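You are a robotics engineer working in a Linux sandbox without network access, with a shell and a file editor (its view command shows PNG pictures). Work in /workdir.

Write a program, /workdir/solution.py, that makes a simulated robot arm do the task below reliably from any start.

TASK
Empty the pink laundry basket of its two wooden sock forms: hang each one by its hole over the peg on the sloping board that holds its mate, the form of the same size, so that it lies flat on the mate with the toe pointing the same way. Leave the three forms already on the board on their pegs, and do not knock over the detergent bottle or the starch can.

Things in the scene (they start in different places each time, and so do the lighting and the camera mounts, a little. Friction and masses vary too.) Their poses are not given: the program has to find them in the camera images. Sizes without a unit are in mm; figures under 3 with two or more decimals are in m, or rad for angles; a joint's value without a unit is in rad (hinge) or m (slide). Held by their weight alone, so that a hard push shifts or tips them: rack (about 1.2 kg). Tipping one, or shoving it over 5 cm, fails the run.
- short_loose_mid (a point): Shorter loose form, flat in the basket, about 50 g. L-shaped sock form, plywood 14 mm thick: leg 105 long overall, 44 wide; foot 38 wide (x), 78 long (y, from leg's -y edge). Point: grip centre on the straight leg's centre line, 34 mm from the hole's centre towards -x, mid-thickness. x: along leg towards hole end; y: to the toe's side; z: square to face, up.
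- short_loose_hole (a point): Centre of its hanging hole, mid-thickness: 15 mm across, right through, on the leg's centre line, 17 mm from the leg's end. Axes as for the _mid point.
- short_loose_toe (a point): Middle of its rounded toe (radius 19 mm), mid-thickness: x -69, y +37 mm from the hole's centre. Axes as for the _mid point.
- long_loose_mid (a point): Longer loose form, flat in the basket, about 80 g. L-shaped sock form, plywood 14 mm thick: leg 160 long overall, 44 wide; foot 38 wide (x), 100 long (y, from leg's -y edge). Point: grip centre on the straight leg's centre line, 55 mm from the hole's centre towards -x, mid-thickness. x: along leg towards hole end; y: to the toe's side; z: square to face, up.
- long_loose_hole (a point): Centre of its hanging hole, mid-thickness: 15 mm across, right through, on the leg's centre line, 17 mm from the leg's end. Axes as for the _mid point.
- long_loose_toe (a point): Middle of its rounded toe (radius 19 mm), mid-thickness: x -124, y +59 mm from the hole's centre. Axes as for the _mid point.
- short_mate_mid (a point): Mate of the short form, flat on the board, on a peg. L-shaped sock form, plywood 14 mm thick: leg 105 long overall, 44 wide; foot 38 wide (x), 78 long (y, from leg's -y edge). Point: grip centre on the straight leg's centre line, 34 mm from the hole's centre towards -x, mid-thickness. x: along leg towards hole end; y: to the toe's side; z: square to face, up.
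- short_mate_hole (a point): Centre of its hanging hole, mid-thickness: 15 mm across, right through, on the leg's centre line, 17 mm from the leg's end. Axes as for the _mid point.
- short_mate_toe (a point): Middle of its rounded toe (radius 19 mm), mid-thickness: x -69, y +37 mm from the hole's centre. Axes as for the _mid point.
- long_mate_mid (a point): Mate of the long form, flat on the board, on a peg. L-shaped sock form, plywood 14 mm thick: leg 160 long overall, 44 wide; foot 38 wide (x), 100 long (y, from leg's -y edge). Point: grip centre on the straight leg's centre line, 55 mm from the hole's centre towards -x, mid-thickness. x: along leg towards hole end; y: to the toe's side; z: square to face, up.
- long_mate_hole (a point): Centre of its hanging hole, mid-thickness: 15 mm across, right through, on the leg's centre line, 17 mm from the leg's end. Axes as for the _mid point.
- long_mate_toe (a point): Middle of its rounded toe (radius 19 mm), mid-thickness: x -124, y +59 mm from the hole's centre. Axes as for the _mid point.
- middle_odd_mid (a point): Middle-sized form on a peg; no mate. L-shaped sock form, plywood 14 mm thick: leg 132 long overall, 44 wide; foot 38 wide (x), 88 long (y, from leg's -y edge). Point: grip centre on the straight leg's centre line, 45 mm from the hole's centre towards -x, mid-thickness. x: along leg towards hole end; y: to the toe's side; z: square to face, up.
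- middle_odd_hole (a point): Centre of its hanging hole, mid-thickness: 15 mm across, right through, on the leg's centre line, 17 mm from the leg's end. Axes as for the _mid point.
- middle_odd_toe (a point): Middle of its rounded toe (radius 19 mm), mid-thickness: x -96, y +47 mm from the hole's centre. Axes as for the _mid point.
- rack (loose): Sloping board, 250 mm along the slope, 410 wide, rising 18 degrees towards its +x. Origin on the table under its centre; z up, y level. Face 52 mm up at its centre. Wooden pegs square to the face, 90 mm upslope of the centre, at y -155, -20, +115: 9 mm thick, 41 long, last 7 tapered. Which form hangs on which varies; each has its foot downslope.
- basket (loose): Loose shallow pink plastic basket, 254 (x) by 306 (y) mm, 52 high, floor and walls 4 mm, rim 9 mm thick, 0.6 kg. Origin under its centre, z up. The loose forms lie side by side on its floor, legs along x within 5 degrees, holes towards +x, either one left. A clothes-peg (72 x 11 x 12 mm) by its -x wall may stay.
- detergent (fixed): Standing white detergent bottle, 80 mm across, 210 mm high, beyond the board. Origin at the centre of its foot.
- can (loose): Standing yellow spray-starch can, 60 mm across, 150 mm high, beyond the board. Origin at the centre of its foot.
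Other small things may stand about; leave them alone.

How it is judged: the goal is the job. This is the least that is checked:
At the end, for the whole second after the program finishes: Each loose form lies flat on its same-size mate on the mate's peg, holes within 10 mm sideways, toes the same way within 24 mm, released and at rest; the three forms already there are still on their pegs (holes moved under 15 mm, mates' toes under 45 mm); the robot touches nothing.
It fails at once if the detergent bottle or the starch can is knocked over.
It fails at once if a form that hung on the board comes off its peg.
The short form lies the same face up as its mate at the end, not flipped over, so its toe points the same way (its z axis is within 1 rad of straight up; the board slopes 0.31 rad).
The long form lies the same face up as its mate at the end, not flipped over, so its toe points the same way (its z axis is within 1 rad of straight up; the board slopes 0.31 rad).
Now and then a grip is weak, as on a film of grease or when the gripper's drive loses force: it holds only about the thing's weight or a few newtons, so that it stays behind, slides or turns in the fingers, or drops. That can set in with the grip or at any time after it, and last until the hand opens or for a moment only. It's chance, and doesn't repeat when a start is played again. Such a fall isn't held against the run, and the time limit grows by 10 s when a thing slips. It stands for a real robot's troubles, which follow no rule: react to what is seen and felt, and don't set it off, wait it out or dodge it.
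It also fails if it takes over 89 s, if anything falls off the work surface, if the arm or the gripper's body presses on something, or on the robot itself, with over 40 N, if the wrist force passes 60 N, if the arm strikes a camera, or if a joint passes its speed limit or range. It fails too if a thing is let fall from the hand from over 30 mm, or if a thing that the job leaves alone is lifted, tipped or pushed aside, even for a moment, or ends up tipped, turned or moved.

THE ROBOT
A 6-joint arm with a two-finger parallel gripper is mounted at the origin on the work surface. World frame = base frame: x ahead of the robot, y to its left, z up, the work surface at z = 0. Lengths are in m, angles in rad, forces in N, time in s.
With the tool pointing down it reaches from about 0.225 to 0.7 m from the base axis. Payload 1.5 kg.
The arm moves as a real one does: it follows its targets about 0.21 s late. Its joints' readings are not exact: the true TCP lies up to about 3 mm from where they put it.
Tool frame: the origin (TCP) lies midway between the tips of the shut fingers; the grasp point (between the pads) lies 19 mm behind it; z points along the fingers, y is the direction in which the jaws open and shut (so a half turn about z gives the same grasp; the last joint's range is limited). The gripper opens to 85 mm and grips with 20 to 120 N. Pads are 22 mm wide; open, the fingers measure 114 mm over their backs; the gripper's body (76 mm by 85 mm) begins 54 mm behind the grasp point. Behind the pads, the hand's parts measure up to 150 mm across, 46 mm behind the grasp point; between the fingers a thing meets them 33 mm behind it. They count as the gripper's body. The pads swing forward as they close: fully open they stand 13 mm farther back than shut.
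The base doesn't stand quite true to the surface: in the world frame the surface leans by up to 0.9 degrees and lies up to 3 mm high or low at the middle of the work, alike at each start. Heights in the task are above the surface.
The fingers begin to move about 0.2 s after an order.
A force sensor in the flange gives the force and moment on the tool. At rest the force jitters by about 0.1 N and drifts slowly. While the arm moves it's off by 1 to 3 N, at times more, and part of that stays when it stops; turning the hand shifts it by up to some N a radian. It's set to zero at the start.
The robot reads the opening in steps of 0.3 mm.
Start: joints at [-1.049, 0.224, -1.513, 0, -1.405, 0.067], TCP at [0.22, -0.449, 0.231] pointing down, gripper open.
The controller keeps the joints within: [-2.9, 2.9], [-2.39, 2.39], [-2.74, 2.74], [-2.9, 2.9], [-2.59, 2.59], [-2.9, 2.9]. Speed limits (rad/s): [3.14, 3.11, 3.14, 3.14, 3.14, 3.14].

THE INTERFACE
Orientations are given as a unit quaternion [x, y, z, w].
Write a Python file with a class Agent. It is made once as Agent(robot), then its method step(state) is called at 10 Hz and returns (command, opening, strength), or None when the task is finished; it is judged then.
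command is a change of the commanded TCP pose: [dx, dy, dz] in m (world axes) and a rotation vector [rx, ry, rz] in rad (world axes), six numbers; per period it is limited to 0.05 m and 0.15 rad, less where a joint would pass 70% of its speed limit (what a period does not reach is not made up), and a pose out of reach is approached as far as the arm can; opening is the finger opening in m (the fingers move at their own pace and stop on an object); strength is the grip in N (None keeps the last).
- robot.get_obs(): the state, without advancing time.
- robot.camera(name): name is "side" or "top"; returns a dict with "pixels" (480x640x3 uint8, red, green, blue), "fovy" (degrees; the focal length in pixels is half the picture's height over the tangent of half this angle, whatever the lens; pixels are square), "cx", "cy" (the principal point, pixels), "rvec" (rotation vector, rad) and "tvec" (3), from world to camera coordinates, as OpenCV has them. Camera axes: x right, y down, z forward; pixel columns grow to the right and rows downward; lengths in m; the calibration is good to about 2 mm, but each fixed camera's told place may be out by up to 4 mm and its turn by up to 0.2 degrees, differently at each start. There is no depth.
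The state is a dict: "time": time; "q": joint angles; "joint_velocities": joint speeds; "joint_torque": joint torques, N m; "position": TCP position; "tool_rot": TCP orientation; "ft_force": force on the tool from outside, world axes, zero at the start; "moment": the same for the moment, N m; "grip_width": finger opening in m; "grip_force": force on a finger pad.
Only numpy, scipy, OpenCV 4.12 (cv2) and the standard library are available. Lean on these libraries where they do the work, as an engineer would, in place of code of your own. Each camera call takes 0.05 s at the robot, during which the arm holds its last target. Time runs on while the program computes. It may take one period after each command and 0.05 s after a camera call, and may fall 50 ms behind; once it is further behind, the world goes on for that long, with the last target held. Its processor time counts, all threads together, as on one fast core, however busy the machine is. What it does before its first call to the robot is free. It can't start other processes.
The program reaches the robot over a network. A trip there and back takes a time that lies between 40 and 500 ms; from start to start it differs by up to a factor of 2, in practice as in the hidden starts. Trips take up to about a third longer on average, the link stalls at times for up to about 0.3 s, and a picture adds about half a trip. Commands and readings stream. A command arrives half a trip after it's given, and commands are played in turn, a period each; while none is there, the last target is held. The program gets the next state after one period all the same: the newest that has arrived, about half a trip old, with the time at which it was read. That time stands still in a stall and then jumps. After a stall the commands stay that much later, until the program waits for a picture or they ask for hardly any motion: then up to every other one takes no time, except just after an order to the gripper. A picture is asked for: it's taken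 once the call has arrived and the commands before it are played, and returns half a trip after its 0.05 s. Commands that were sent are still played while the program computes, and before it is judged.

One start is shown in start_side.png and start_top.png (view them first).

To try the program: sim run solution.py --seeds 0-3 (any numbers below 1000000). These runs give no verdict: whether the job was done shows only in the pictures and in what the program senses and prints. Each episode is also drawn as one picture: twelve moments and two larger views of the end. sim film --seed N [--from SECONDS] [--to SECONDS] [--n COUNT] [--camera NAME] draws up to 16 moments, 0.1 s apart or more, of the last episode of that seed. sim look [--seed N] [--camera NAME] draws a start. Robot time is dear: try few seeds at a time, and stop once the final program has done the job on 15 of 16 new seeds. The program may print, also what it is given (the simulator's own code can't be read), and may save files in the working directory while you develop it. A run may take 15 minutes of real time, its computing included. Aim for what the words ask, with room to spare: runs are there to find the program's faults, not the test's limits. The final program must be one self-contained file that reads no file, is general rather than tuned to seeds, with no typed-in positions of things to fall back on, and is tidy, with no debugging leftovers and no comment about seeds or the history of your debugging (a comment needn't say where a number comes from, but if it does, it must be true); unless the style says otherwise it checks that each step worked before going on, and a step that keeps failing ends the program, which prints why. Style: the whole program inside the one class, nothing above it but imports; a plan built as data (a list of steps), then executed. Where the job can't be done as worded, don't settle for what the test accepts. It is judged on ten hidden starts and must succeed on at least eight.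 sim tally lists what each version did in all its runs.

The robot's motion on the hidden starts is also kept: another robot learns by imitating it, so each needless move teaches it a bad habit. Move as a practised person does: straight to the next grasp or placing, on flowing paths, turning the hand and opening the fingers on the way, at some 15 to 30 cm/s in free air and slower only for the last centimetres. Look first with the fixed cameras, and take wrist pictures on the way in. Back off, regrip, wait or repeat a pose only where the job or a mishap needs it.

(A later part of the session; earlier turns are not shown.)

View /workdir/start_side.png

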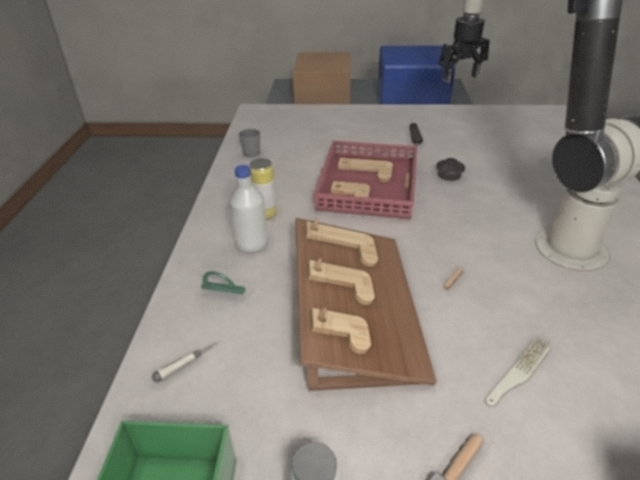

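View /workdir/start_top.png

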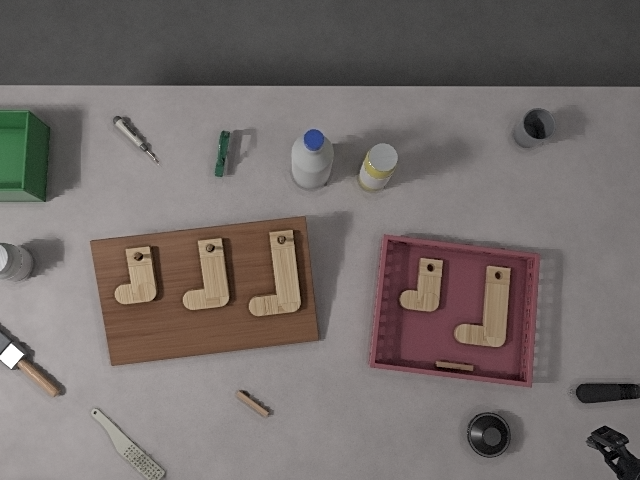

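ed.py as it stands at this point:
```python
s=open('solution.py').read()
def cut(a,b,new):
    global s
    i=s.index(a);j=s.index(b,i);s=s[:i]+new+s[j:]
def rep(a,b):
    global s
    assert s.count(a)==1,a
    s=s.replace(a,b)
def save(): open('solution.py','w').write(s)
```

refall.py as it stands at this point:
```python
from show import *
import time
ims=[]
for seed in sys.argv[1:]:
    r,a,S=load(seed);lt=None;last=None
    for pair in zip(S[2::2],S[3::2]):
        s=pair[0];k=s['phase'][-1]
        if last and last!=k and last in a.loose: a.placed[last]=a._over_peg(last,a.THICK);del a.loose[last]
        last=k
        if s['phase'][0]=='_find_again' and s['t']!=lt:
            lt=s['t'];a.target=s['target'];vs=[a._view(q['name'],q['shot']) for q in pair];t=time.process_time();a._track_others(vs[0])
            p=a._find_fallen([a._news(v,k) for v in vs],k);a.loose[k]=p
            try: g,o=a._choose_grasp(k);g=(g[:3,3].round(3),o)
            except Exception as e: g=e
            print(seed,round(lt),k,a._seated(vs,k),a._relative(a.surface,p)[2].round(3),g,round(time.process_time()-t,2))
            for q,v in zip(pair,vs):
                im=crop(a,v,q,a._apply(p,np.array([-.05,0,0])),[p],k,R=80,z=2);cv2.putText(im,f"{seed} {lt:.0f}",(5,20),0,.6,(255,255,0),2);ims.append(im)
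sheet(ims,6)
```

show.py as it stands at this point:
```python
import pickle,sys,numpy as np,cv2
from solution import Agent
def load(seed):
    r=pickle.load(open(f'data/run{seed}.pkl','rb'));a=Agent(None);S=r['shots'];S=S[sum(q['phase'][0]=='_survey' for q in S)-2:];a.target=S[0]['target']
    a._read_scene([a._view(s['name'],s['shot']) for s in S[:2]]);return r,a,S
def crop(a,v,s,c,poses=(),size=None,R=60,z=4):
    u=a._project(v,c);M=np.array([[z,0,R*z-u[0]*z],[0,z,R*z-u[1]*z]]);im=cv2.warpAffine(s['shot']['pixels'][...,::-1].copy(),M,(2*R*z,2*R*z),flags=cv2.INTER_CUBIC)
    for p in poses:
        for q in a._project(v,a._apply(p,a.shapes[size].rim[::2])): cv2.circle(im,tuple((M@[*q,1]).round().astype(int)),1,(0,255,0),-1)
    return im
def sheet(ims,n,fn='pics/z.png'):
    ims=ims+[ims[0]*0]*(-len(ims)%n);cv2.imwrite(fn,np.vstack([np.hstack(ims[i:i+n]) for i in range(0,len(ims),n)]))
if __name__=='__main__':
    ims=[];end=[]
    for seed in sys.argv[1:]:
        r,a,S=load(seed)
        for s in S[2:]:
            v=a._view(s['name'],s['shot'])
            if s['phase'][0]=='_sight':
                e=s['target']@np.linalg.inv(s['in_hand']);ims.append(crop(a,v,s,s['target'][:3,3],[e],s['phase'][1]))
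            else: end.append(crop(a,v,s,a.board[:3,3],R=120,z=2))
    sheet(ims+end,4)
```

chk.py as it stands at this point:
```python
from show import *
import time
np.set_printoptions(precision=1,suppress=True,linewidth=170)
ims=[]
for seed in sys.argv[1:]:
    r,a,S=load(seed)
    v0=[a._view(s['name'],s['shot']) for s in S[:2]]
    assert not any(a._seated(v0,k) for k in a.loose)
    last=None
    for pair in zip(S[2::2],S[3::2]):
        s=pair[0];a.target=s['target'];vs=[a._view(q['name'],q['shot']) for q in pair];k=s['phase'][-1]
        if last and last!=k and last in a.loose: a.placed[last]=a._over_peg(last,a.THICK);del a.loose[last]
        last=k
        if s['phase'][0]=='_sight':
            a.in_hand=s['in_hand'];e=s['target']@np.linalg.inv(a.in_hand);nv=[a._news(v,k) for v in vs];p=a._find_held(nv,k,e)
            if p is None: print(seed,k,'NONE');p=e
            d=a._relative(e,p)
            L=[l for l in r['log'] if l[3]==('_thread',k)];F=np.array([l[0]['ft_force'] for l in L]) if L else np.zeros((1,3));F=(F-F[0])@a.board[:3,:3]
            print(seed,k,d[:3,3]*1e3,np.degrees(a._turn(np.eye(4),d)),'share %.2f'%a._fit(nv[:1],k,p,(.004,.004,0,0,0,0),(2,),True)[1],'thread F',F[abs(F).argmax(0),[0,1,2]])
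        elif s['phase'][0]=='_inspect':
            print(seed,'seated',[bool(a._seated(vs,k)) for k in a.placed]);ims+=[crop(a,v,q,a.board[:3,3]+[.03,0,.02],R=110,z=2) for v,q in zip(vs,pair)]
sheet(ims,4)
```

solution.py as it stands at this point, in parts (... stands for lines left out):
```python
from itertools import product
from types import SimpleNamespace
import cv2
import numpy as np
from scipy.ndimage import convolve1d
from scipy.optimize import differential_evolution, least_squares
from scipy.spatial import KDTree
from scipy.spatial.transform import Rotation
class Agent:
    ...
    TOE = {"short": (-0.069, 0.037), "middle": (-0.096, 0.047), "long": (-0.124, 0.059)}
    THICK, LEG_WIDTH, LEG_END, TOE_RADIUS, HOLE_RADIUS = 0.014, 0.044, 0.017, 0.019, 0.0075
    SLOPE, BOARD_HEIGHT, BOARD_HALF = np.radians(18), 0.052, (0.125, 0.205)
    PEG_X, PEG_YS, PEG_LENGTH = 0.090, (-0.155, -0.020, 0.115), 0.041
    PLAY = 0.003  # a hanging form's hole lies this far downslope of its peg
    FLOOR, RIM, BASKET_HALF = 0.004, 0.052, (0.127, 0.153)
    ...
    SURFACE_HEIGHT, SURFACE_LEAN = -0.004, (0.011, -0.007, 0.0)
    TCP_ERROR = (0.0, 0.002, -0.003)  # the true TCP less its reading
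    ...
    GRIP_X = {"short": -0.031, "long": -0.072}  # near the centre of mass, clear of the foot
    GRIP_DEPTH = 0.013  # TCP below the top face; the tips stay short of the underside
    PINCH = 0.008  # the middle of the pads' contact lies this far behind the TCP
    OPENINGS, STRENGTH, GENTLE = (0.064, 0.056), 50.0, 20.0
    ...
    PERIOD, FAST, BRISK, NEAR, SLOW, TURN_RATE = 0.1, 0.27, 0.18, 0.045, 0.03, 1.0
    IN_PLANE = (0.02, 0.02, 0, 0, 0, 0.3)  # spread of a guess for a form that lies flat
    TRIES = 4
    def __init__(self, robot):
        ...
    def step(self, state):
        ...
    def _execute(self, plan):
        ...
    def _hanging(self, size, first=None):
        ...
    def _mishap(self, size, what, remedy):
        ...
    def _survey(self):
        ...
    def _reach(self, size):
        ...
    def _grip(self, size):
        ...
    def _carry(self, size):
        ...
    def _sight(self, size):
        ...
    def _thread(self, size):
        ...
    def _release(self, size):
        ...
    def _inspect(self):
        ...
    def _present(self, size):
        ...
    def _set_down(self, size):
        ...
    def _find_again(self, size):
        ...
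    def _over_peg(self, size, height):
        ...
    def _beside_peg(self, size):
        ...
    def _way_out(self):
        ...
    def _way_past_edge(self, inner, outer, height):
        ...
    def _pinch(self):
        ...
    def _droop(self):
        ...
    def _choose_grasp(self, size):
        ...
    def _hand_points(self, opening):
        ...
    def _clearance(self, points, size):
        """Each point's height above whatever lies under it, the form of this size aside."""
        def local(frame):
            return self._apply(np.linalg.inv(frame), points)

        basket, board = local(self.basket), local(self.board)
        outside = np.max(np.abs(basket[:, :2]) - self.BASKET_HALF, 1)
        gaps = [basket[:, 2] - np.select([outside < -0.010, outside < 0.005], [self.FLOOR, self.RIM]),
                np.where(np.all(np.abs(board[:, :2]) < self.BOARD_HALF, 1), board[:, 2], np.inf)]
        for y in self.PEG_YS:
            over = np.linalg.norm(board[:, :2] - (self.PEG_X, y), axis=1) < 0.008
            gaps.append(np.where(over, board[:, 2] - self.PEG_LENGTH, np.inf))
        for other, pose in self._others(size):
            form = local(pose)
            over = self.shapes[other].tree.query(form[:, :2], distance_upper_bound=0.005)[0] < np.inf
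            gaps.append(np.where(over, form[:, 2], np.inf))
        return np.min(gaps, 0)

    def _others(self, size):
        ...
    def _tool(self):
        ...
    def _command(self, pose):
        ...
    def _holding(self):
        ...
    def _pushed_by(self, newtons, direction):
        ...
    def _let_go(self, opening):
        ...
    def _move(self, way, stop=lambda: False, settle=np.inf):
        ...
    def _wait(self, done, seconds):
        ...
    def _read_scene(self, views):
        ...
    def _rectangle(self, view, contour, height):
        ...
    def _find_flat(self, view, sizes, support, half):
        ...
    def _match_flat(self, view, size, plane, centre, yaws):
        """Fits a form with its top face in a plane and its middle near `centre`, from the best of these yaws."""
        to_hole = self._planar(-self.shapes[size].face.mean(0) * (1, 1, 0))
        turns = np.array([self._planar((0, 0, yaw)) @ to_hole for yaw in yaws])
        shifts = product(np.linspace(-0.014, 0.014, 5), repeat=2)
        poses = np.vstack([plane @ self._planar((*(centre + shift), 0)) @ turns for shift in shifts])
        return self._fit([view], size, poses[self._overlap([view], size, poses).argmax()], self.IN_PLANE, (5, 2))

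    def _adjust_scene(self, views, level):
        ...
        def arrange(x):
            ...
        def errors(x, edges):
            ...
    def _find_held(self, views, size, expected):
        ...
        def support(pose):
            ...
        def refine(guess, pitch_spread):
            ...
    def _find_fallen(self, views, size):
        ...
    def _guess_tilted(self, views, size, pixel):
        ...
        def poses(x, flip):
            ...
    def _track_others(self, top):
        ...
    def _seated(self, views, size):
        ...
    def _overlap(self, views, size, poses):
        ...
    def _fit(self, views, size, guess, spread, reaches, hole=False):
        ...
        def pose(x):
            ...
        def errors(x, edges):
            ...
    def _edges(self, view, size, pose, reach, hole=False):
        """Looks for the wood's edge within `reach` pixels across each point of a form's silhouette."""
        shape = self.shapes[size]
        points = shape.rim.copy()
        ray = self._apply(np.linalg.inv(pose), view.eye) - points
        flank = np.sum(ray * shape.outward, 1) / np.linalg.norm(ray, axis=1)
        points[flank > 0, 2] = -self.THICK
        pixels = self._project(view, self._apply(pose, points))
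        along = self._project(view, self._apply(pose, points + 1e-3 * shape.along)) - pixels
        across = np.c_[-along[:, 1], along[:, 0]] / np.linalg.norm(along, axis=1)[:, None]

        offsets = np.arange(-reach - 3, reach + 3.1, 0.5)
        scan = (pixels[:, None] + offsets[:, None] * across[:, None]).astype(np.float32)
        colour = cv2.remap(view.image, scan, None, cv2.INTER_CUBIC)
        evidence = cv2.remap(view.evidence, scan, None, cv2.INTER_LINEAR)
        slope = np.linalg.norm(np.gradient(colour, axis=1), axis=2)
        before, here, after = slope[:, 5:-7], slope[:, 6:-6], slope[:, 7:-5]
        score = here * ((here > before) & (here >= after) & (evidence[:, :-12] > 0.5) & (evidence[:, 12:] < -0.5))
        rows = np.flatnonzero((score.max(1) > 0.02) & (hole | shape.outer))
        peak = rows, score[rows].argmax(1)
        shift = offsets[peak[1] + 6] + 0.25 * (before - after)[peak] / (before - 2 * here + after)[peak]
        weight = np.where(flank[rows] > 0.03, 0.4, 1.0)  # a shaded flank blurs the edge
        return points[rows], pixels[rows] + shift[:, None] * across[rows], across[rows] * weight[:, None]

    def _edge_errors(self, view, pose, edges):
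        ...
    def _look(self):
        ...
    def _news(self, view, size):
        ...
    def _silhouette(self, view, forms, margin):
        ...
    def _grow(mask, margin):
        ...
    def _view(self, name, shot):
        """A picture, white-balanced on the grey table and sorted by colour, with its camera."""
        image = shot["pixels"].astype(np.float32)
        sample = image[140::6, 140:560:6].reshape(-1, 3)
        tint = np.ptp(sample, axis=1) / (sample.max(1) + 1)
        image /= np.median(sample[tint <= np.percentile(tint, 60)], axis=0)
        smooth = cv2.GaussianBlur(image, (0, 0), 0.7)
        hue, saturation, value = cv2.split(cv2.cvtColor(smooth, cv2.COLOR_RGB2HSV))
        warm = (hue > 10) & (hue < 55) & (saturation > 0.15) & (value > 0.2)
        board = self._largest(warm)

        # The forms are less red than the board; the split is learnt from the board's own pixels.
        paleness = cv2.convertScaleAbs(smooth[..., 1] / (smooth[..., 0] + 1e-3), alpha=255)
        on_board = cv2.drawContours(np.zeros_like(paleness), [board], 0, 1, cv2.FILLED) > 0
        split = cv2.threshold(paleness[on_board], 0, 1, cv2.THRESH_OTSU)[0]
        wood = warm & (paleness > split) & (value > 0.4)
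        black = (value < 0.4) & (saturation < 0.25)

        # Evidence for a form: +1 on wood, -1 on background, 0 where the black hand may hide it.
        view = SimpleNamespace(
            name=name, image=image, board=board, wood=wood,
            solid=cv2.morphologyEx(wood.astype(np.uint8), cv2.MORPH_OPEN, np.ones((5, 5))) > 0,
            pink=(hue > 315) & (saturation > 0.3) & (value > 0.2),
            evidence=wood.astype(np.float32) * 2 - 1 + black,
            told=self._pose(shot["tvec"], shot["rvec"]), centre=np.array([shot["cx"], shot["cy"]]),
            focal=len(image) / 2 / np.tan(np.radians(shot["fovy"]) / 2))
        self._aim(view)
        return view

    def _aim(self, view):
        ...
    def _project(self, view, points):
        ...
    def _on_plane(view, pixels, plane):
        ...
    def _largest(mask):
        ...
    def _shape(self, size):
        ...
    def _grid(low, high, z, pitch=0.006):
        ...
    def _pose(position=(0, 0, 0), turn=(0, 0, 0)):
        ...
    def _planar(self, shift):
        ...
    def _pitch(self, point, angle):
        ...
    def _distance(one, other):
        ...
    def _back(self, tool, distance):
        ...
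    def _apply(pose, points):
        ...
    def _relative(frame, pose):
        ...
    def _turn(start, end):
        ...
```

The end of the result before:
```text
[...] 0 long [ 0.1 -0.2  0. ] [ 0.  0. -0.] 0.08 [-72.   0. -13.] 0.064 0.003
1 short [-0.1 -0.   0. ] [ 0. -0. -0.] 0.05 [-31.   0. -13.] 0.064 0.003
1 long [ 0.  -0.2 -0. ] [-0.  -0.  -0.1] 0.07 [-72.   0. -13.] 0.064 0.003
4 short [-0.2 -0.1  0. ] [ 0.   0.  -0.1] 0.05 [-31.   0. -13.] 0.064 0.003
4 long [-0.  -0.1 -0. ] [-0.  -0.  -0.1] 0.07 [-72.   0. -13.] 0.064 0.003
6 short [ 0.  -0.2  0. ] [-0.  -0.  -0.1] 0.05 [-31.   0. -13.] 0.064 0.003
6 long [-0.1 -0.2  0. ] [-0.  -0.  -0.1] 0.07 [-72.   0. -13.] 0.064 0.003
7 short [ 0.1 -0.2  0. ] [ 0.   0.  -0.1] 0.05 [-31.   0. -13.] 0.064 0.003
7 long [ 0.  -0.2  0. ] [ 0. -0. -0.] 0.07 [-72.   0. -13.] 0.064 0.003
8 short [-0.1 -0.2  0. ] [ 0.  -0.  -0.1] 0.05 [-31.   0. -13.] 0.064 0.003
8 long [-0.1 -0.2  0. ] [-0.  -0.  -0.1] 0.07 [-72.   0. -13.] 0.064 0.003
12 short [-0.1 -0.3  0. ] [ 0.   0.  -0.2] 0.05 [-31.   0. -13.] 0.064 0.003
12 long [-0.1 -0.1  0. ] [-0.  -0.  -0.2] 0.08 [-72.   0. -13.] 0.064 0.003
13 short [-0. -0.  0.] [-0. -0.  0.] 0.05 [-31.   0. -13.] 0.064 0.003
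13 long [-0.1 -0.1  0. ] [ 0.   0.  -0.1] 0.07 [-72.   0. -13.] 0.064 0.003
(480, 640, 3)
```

```bash
cd /workdir; python3 - <<'E'
from ed import *
rep("        points[flank > 0, 2] = -self.THICK\n","        facing = np.sign(ray[0, 2])\n        points[facing * flank > 0, 2] = -self.THICK\n")
rep("points + 1e-3 * shape.along","points + 1e-3 * facing * shape.along")
save()
E
export OPENBLAS_NUM_THREADS=1; python3 refall.py 10 13 14
cat > lk.py <<'E'
from show import *
d=pickle.load(open('data/s5.pkl','rb'));ims=[]
for i in range(100,136):
    a=Agent(None);vs=[a._view(n,{**d[n][0],'pixels':cv2.imread(f'looks/{n}_{i}.png')[...,::-1]}) for n in('top','side')];top=vs[0]
    a.board=a._rectangle(top,top.board,.052)@a._pose((0,0,.052),(0,-a.SLOPE,0));c=a._largest(top.pink);a.basket=a._rectangle(top,c,.052)
    wh=sorted(cv2.minAreaRect(a._on_plane(top,c[:,0],a.surface@a._pose((0,0,.052))).astype('f'))[1])
    try:
        a.hung=a._find_flat(top,("short","middle","long"),a.board,a.BOARD_HALF);a.loose=a._find_flat(top,("short","long"),a.basket@a._pose((0,0,.004)),a.BASKET_HALF)
        print(i,np.round(wh,3),[round(float(a._fit([top],k,p,a.IN_PLANE,(2,))[1]),2) for k,p in a._others(None)],[(a._choose_grasp(k)[1],round(float(a._choose_grasp(k)[0][0,3]),3),round(a._relative(a.basket,p@a._choose_grasp(k)[0])[1,3]*1e3)) for k,p in a.loose.items()])
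    except Exception as e: print(i,e)
    im=cv2.imread(f'looks/top_{i}.png');im[top.wood]=(0,255,255);i2=cv2.imread(f'looks/side_{i}.png');i2[vs[1].wood]=(0,255,255)
    ims.append(cv2.resize(np.hstack([im[150:410,70:570],i2[140:400,250:450]]),None,fx=.65,fy=.65))
sheet(ims,4)
E
python3 lk.py
```

View /workdir/pics/z.png

```text
10 10 long False [ 0.  0. -1.  0.] the long form lies on edge or face down, and the hand cannot turn it over 0.12
13 10 short False [ 0.  0. -1.  0.] the short form lies on edge or face down, and the hand cannot turn it over 0.08
14 7 long False [-0.     0.     1.     0.018] (array([-0.072,  0.   , -0.013]), 0.064) 0.13
14 15 long False [-0.028 -0.031  0.999  0.063] (array([-0.072,  0.   , -0.013]), 0.064) 0.64
14 35 short False [-0.     0.     1.     0.014] (array([-0.031,  0.   , -0.013]), 0.064) 0.07
100 not all of the forms are to be seen
101 [0.262 0.318] [0.83, 0.88, 0.88, 0.83, 0.82] [(0.064, -0.031, 52), (0.056, -0.048, -97)]
102 [0.251 0.304] [0.76, 0.69, 0.79, 0.87, 0.88] [(0.064, -0.031, 48), (0.064, -0.072, -88)]
103 [0.258 0.312] [0.86, 0.88, 0.85, 0.86, 0.83] [(0.064, -0.031, 49), (0.064, -0.072, -93)]
104 [0.258 0.311] [0.86, 0.81, 0.89, 0.86, 0.88] [(0.064, -0.031, -87), (0.064, -0.072, 47)]
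105 [0.261 0.315] [0.84, 0.88, 0.9, 0.83, 0.83] [(0.064, -0.031, -84), (0.064, -0.072, 56)]
106 [0.256 0.31 ] [0.86, 0.63, 0.9, 0.84, 0.9] [(0.064, -0.031, -86), (0.064, -0.072, 49)]
107 [0.253 0.307] [0.86, 0.82, 0.51, 0.87, 0.9] [(0.064, -0.031, 53), (0.064, -0.072, -83)]
108 [0.26  0.316] [0.87, 0.88, 0.85, 0.84, 0.81] [(0.064, -0.031, 55), (0.064, -0.072, -82)]
109 [0.255 0.308] [0.87, 0.88, 0.87, 0.86, 0.86] [(0.064, -0.031, 48), (0.064, -0.072, -86)]
110 [0.258 0.314] [0.86, 0.85, 0.91, 0.86, 0.91] [(0.064, -0.031, -86), (0.064, -0.072, 51)]
111 [0.253 0.305] [0.72, 0.8, 0.79, 0.86, 0.91] [(0.064, -0.031, -83), (0.064, -0.072, 53)]
112 [0.257 0.312] [0.85, 0.64, 0.87, 0.84, 0.9] [(0.064, -0.031, -83), (0.064, -0.072, 52)]
113 [0.254 0.31 ] [0.61, 0.86, 0.77, 0.86, 0.91] [(0.064, -0.031, -81), (0.064, -0.072, 52)]
114 [0.263 0.318] [0.86, 0.89, 0.87, 0.81, 0.82] [(0.064, -0.031, -91), (0.064, -0.072, 45)]
115 [0.261 0.317] [0.76, 0.88, 0.9, 0.87, 0.84] [(0.064, -0.031, -88), (0.064, -0.072, 54)]
116 [0.258 0.314] [0.84, 0.88, 0.9, 0.85, 0.82] [(0.064, -0.031, -84), (0.064, -0.072, 57)]
117 [0.257 0.311] [0.87, 0.88, 0.85, 0.84, 0.91] [(0.064, -0.031, -82), (0.064, -0.072, 54)]
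118 [0.258 0.315] [0.65, 0.88, 0.9, 0.87, 0.86] [(0.064, -0.031, 51), (0.064, -0.072, -83)]
119 not all of the forms are to be seen
120 [0.253 0.307] [0.85, 0.83, 0.91, 0.86, 0.89] [(0.064, -0.031, 50), (0.064, -0.072, -89)]
121 [0.252 0.308] [0.73, 0.88, 0.89, 0.85, 0.91] [(0.064, -0.031, 53), (0.064, -0.072, -79)]
122 [0.252 0.304] [0.52, 0.75, 0.8, 0.74, 0.9] [(0.064, -0.031, -83), (0.064, -0.072, 52)]
123 [0.253 0.305] [0.86, 0.7, 0.89, 0.8, 0.89] [(0.064, -0.031, -82), (0.064, -0.072, 52)]
124 [0.262 0.32 ] [0.67, 0.88, 0.9, 0.77, 0.83] [(0.064, -0.031, -89), (0.064, -0.072, 49)]
125 [0.254 0.309] [0.84, 0.88, 0.89, 0.87, 0.9] [(0.064, -0.031, -90), (0.064, -0.072, 50)]
126 [0.254 0.309] [0.83, 0.88, 0.62, 0.8, 0.89] [(0.064, -0.031, -82), (0.064, -0.072, 47)]
127 [0.253 0.307] [0.86, 0.85, 0.91, 0.87, 0.88] [(0.064, -0.031, 52), (0.064, -0.072, -83)]
128 [0.252 0.307] [0.86, 0.69, 0.81, 0.83, 0.89] [(0.064, -0.031, -84), (0.064, -0.072, 54)]
129 [0.257 0.313] [0.87, 0.61, 0.8, 0.85, 0.91] [(0.064, -0.031, -86), (0.064, -0.072, 48)]
130 [0.253 0.306] [0.79, 0.81, 0.7, 0.86, 0.88] [(0.064, -0.031, -83), (0.064, -0.072, 48)]
131 [0.259 0.314] [0.85, 0.87, 0.59, 0.85, 0.89] [(0.064, -0.031, -88), (0.064, -0.072, 52)]
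132 [0.257 0.314] [0.86, 0.81, 0.9, 0.87, 0.89] [(0.064, -0.031, 51), (0.064, -0.072, -80)]
133 [0.256 0.312] [0.74, 0.84, 0.62, 0.87, 0.9] [(0.064, -0.031, -89), (0.064, -0.072, 60)]
134 [0.255 0.309] [0.86, 0.82, 0.88, 0.83, 0.89] [(0.064, -0.031, -85), (0.064, -0.072, 54)]
135 [0.255 0.311] [0.8, 0.89, 0.9, 0.85, 0.88] [(0.064, -0.031, 55), (0.064, -0.072, -86)]
```

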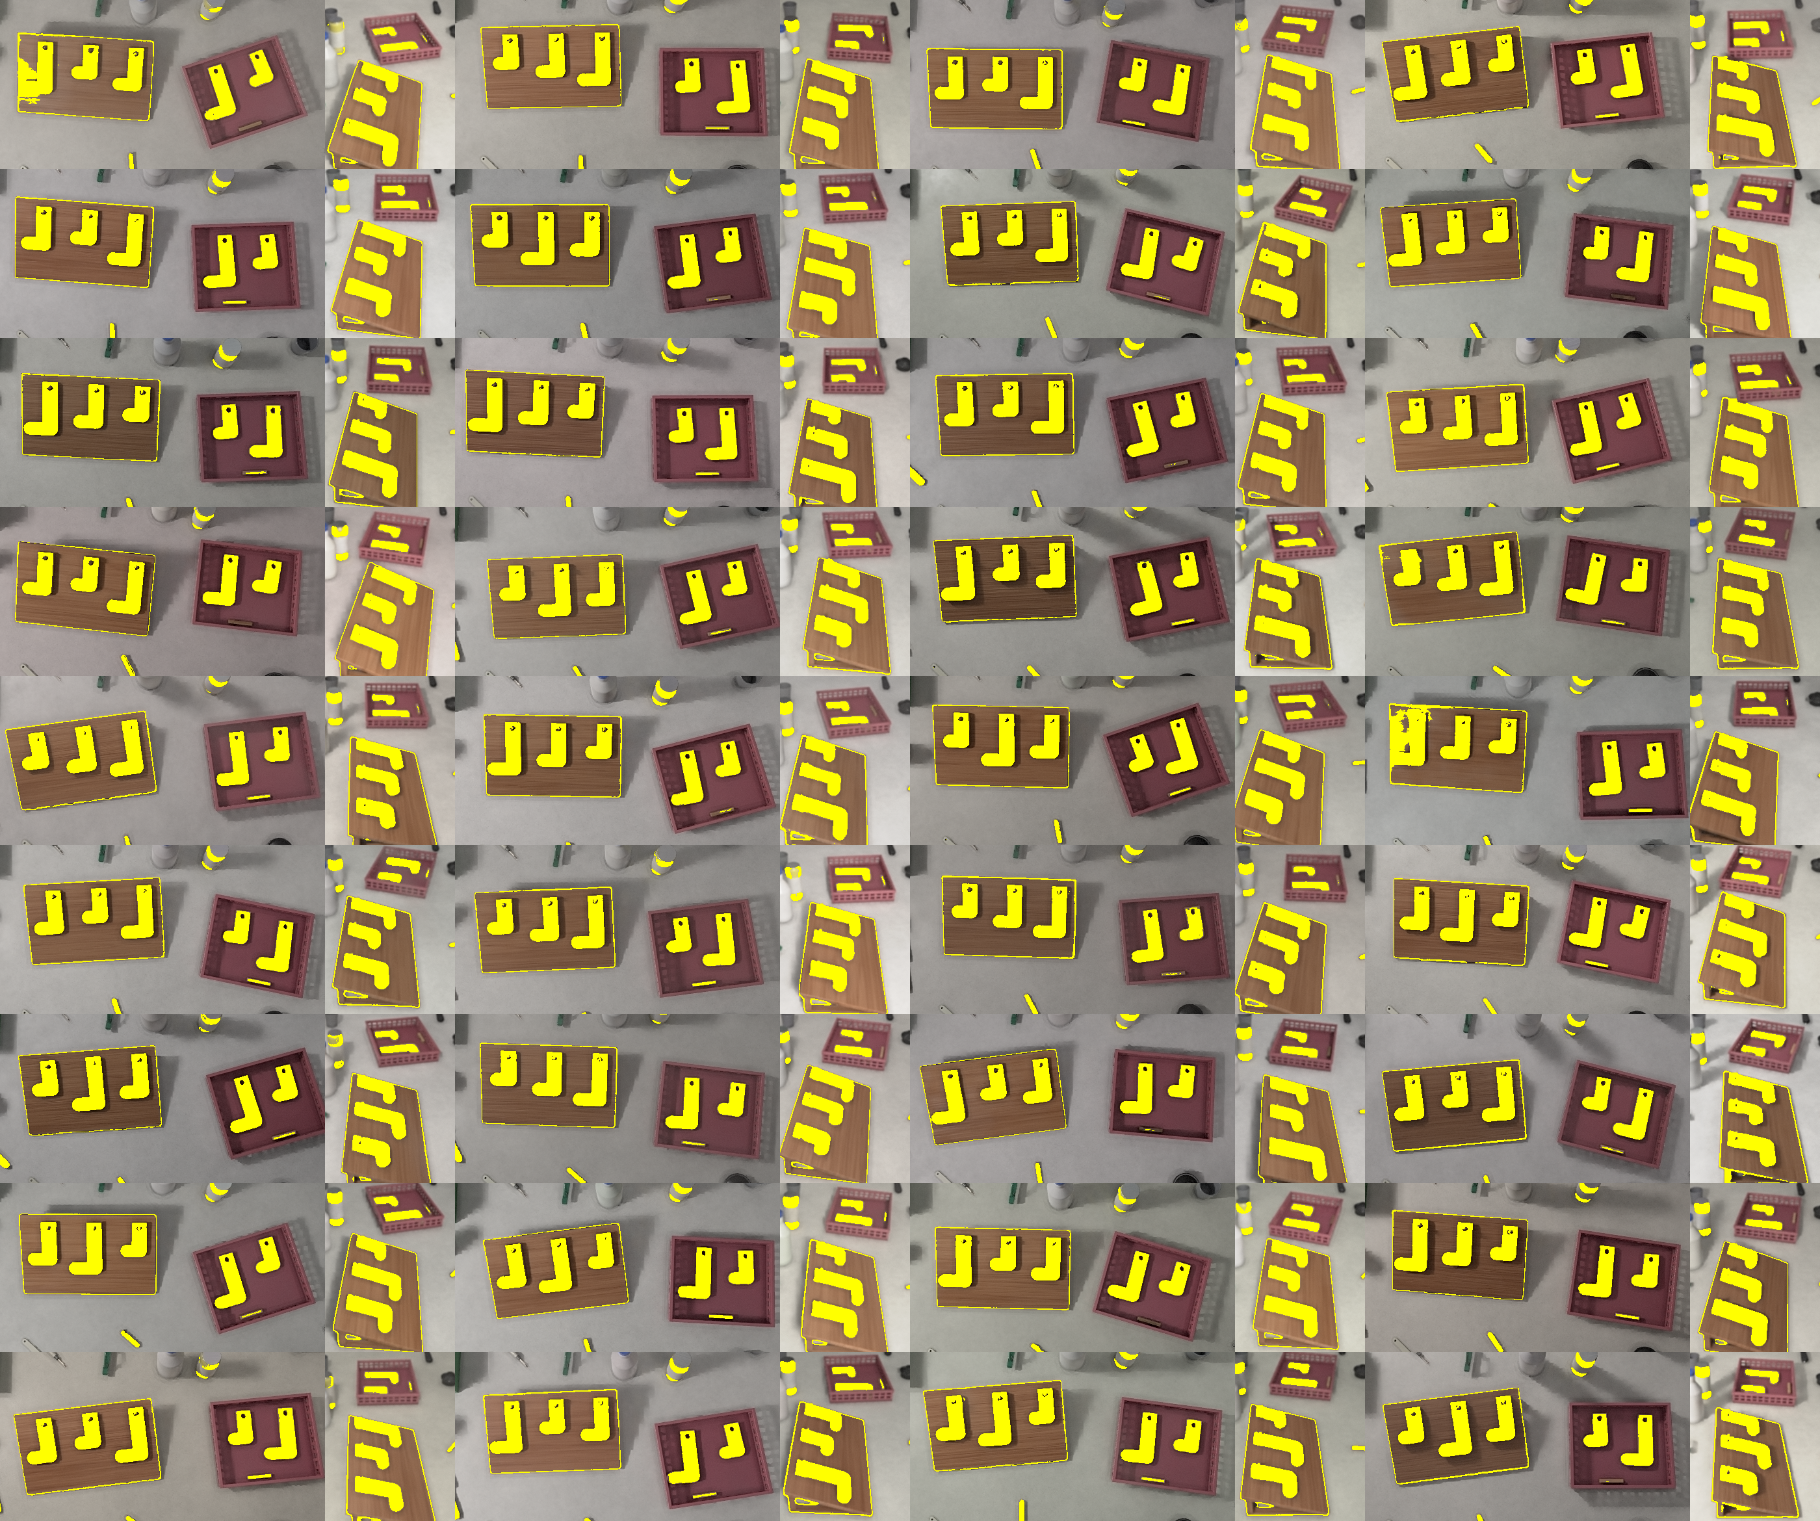

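```bash
cd /workdir; python3 - <<'E'
from ed import *
cut("        # The forms are less red","        black =",'''        # The forms are paler and yellower than the board, glare on it only paler.
        # Both splits are learnt from the board's own pixels.
        on_board = cv2.drawContours(np.zeros(warm.shape, np.uint8), [board], 0, 1, cv2.FILLED) > 0
        pale, yellow = (
            feature > cv2.threshold(feature[on_board & warm], 0, 1, cv2.THRESH_OTSU)[0]
            for feature in map(cv2.convertScaleAbs, (255 * smooth[..., 1] / (smooth[..., 0] + 1e-3), 4 * hue)))
        wood = warm & pale & (yellow | ~self._grow(on_board, 1)) & (value > 0.4)
''')
rep("self.IN_PLANE, (5, 2))","self.IN_PLANE, (6, 4, 2))")
rep("outside < -0.010","outside < -0.008")
save()
E
export OPENBLAS_NUM_THREADS=1; python3 chk.py 0 1 2 3 4 5 6 7 8 14; python3 refall.py 3 5 10 11 12 13 14; python3 lk.py
```

View /workdir/pics/z.png

```text
0 short [-0.9  2.  -0.1] [-0.  0.  0.] share 0.28 thread F [ 0.7 -4.   1.8]
0 long [-1.1  4.5  0.4] [-0.  0.  0.] share 0.35 thread F [1.7 1.9 1.4]
0 seated [True, True]
1 short [ 1.9  6.1 -0.2] [-0. -0.  0.] share 0.32 thread F [-1.   1.2 -1.4]
1 long [ 0.8  4.  -0.7] [ 0.  0. -0.] share 0.28 thread F [-1.5 -4.9  2.4]
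1 seated [True, True]
2 short [-1.9  3.5 -0.3] [ 0. -0. -0.] share 0.36 thread F [-0.8  0.9 -1.4]
2 long [-1.   3.  -1.9] [ 0.   0.  -0.1] share 0.44 thread F [ 4.   2.1 17.1]
2 seated [True, True]
3 long [-0.6 -1.7 -0. ] [-0.   0.  -0.4] share 0.44 thread F [-1.1 -1.1 -1.4]
3 short [-1.3 -0.3  0.2] [ 0.  0. -0.] share 0.40 thread F [ 1.8 -1.  -1.5]
3 seated [True, True]
4 short [ 0.3 -2.7 -0.5] [ 0. -0. -0.] share 0.29 thread F [-1.1  1.1 -1. ]
4 long [-0.3 -2.4 -0.5] [ 0.   0.  -0.1] share 0.39 thread F [1.9 1.7 1.4]
4 seated [True, True]
5 short [-0.1  0.8  0. ] [ 0. -0. -0.] share 0.32 thread F [1.  0.9 1.5]
5 long [-1.3  1.3 -0. ] [-0.   0.  -0.1] share 0.40 thread F [0.7 1.  1.4]
5 seated [True, True]
6 short [-1.   1.4  0.1] [-0.  0.  0.] share 0.31 thread F [ 1.  -1.   0.7]
6 long [-1.2  0.  -0.6] [-0. -0. -0.] share 0.37 thread F [-0.9 -1.5 -1. ]
6 seated [True, True]
7 short [-3.9  2.  -0. ] [ 0. -0.  0.] share 0.32 thread F [-1.  -1.3 -0.9]
7 long [-1.   1.  -1.4] [-0.  -0.   0.1] share 0.40 thread F [-1.1  1.4  1. ]
7 seated [True, True]
8 short [-1.  -3.2 -0.3] [ 0. -0. -0.] share 0.31 thread F [-1.1  1.6 -1.3]
8 long [-0.7 -3.3  5.6] [ 0.  -4.8 -0.4] share 0.39 thread F [0.9 1.  0.9]
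8 seated [True, True]
14 long [ 0.3  3.5 -1. ] [-0.   0.  -0.1] share 0.40 thread F [-1.3 -1.1  1. ]
14 short [-0.5  3.7 -0. ] [-0.  0.  0.] share 0.32 thread F [-1.5  1.4  1.3]
14 short [1.8 4.3 0.6] [ 0. -0.  0.] share 0.34 thread F [-1.5  1.4  1.3]
14 seated [True, True]
3 17 short False [ 0.    -0.     1.     0.018] (array([-0.031,  0.   , -0.013]), 0.064) 0.08
5 18 long False [ 0.    -0.     1.     0.018] (array([-0.072,  0.   , -0.013]), 0.064) 0.1
5 25 long False [ 0.    -0.     1.     0.018] (array([-0.072,  0.   , -0.013]), 0.064) 0.09
10 10 long False [ 0.  0. -1.  0.] the long form lies on edge or face down, and the hand cannot turn it over 0.09
11 9 short False [ 0.    -0.     1.     0.014] (array([-0.031,  0.   , -0.013]), 0.064) 0.08
11 22 short False [-0.    -0.     1.     0.018] (array([-0.031,  0.   , -0.013]), 0.064) 0.08
11 28 short False [-0.     0.     1.     0.018] (array([-0.031,  0.   , -0.013]), 0.064) 0.08
11 34 short False [0.    0.    1.    0.018] (array([-0.031,  0.   , -0.013]), 0.064) 0.08
11 40 short False [-0.    -0.     1.     0.018] (array([-0.031,  0.   , -0.013]), 0.064) 0.08
12 7 long False [0.    0.    1.    0.018] (array([-0.072,  0.   , -0.013]), 0.064) 0.1
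13 10 short False [ 0.  0. -1.  0.] the short form lies on edge or face down, and the hand cannot turn it over 0.07
14 7 long False [ 0.    -0.     1.     0.018] (array([-0.072,  0.   , -0.013]), 0.064) 0.11
14 15 long False [-0.025 -0.03   0.999  0.063] (array([-0.072,  0.   , -0.013]), 0.064) 0.58
14 35 short False [0.    0.    1.    0.014] (array([-0.031,  0.   , -0.013]), 0.064) 0.07
100 [0.248 0.304] [0.85, 0.86, 0.59, 0.86, 0.9] [(0.064, -0.031, -89), (0.064, -0.072, 55)]
101 [0.262 0.318] [0.83, 0.88, 0.88, 0.83, 0.82] [(0.064, -0.031, 52), (0.056, -0.072, -99)]
102 [0.251 0.304] [0.75, 0.69, 0.77, 0.87, 0.88] [(0.064, -0.031, 48), (0.064, -0.072, -88)]
103 [0.258 0.312] [0.86, 0.88, 0.89, 0.86, 0.83] [(0.064, -0.031, 49), (0.064, -0.072, -93)]
104 [0.258 0.311] [0.86, 0.81, 0.89, 0.86, 0.88] [(0.064, -0.031, -87), (0.064, -0.072, 47)]
105 [0.261 0.315] [0.84, 0.88, 0.9, 0.83, 0.83] [(0.064, -0.031, -84), (0.064, -0.072, 56)]
106 [0.256 0.31 ] [0.84, 0.62, 0.88, 0.84, 0.9] [(0.064, -0.031, -86), (0.064, -0.072, 49)]
107 [0.253 0.307] [0.86, 0.83, 0.59, 0.86, 0.9] [(0.064, -0.031, 53), (0.064, -0.072, -83)]
108 [0.26  0.316] [0.87, 0.88, 0.88, 0.84, 0.81] [(0.064, -0.031, 55), (0.064, -0.072, -82)]
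109 [0.255 0.308] [0.87, 0.88, 0.89, 0.86, 0.86] [(0.064, -0.031, 48), (0.064, -0.072, -86)]
110 [0.258 0.314] [0.86, 0.85, 0.91, 0.86, 0.91] [(0.064, -0.031, -86), (0.064, -0.072, 51)]
111 [0.253 0.305] [0.72, 0.81, 0.79, 0.86, 0.91] [(0.064, -0.031, -83), (0.064, -0.072, 53)]
112 [0.257 0.312] [0.85, 0.64, 0.87, 0.84, 0.9] [(0.064, -0.031, -83), (0.064, -0.072, 52)]
113 [0.254 0.31 ] [0.61, 0.86, 0.77, 0.86, 0.91] [(0.064, -0.031, -81), (0.064, -0.072, 52)]
114 [0.263 0.318] [0.86, 0.89, 0.89, 0.81, 0.82] [(0.064, -0.031, -91), (0.064, -0.072, 45)]
115 [0.261 0.317] [0.83, 0.88, 0.9, 0.87, 0.84] [(0.064, -0.031, -88), (0.064, -0.072, 54)]
116 [0.258 0.314] [0.84, 0.88, 0.9, 0.84, 0.82] [(0.064, -0.031, -84), (0.064, -0.072, 57)]
117 [0.257 0.311] [0.87, 0.88, 0.88, 0.84, 0.91] [(0.064, -0.031, -82), (0.064, -0.072, 54)]
118 [0.258 0.315] [0.65, 0.88, 0.9, 0.87, 0.86] [(0.064, -0.031, 51), (0.064, -0.072, -83)]
119 [0.263 0.321] [0.87, 0.88, 0.68, 0.73, 0.83] [(0.064, -0.031, -92), (0.064, -0.072, 48)]
120 [0.253 0.307] [0.85, 0.82, 0.91, 0.86, 0.89] [(0.064, -0.031, 50), (0.064, -0.072, -89)]
121 [0.252 0.308] [0.73, 0.88, 0.89, 0.85, 0.91] [(0.064, -0.031, 53), (0.064, -0.072, -79)]
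122 [0.252 0.304] [0.52, 0.74, 0.8, 0.74, 0.9] [(0.064, -0.031, -83), (0.064, -0.072, 52)]
123 [0.253 0.305] [0.86, 0.68, 0.88, 0.8, 0.89] [(0.064, -0.031, -82), (0.064, -0.072, 52)]
124 [0.262 0.32 ] [0.67, 0.88, 0.9, 0.76, 0.83] [(0.064, -0.031, -89), (0.064, -0.072, 49)]
125 [0.254 0.309] [0.84, 0.88, 0.89, 0.87, 0.9] [(0.064, -0.031, -90), (0.064, -0.072, 50)]
126 [0.254 0.309] [0.83, 0.88, 0.64, 0.8, 0.89] [(0.064, -0.031, -82), (0.064, -0.072, 47)]
127 [0.253 0.307] [0.86, 0.85, 0.91, 0.87, 0.88] [(0.064, -0.031, 52), (0.064, -0.072, -83)]
128 [0.252 0.307] [0.86, 0.69, 0.81, 0.83, 0.89] [(0.064, -0.031, -84), (0.064, -0.072, 54)]
129 [0.257 0.313] [0.87, 0.59, 0.8, 0.85, 0.91] [(0.064, -0.031, -86), (0.064, -0.072, 48)]
130 [0.253 0.306] [0.79, 0.82, 0.68, 0.86, 0.88] [(0.064, -0.031, -83), (0.064, -0.072, 48)]
131 [0.259 0.314] [0.85, 0.87, 0.53, 0.85, 0.9] [(0.064, -0.031, -88), (0.064, -0.072, 52)]
132 [0.257 0.314] [0.85, 0.79, 0.89, 0.87, 0.89] [(0.064, -0.031, 51), (0.064, -0.072, -80)]
133 [0.256 0.312] [0.75, 0.84, 0.63, 0.87, 0.9] [(0.064, -0.031, -89), (0.064, -0.072, 60)]
134 [0.255 0.309] [0.85, 0.8, 0.87, 0.83, 0.89] [(0.064, -0.031, -85), (0.064, -0.072, 54)]
135 [0.255 0.311] [0.8, 0.89, 0.89, 0.85, 0.88] [(0.064, -0.031, 55), (0.064, -0.072, -86)]
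```

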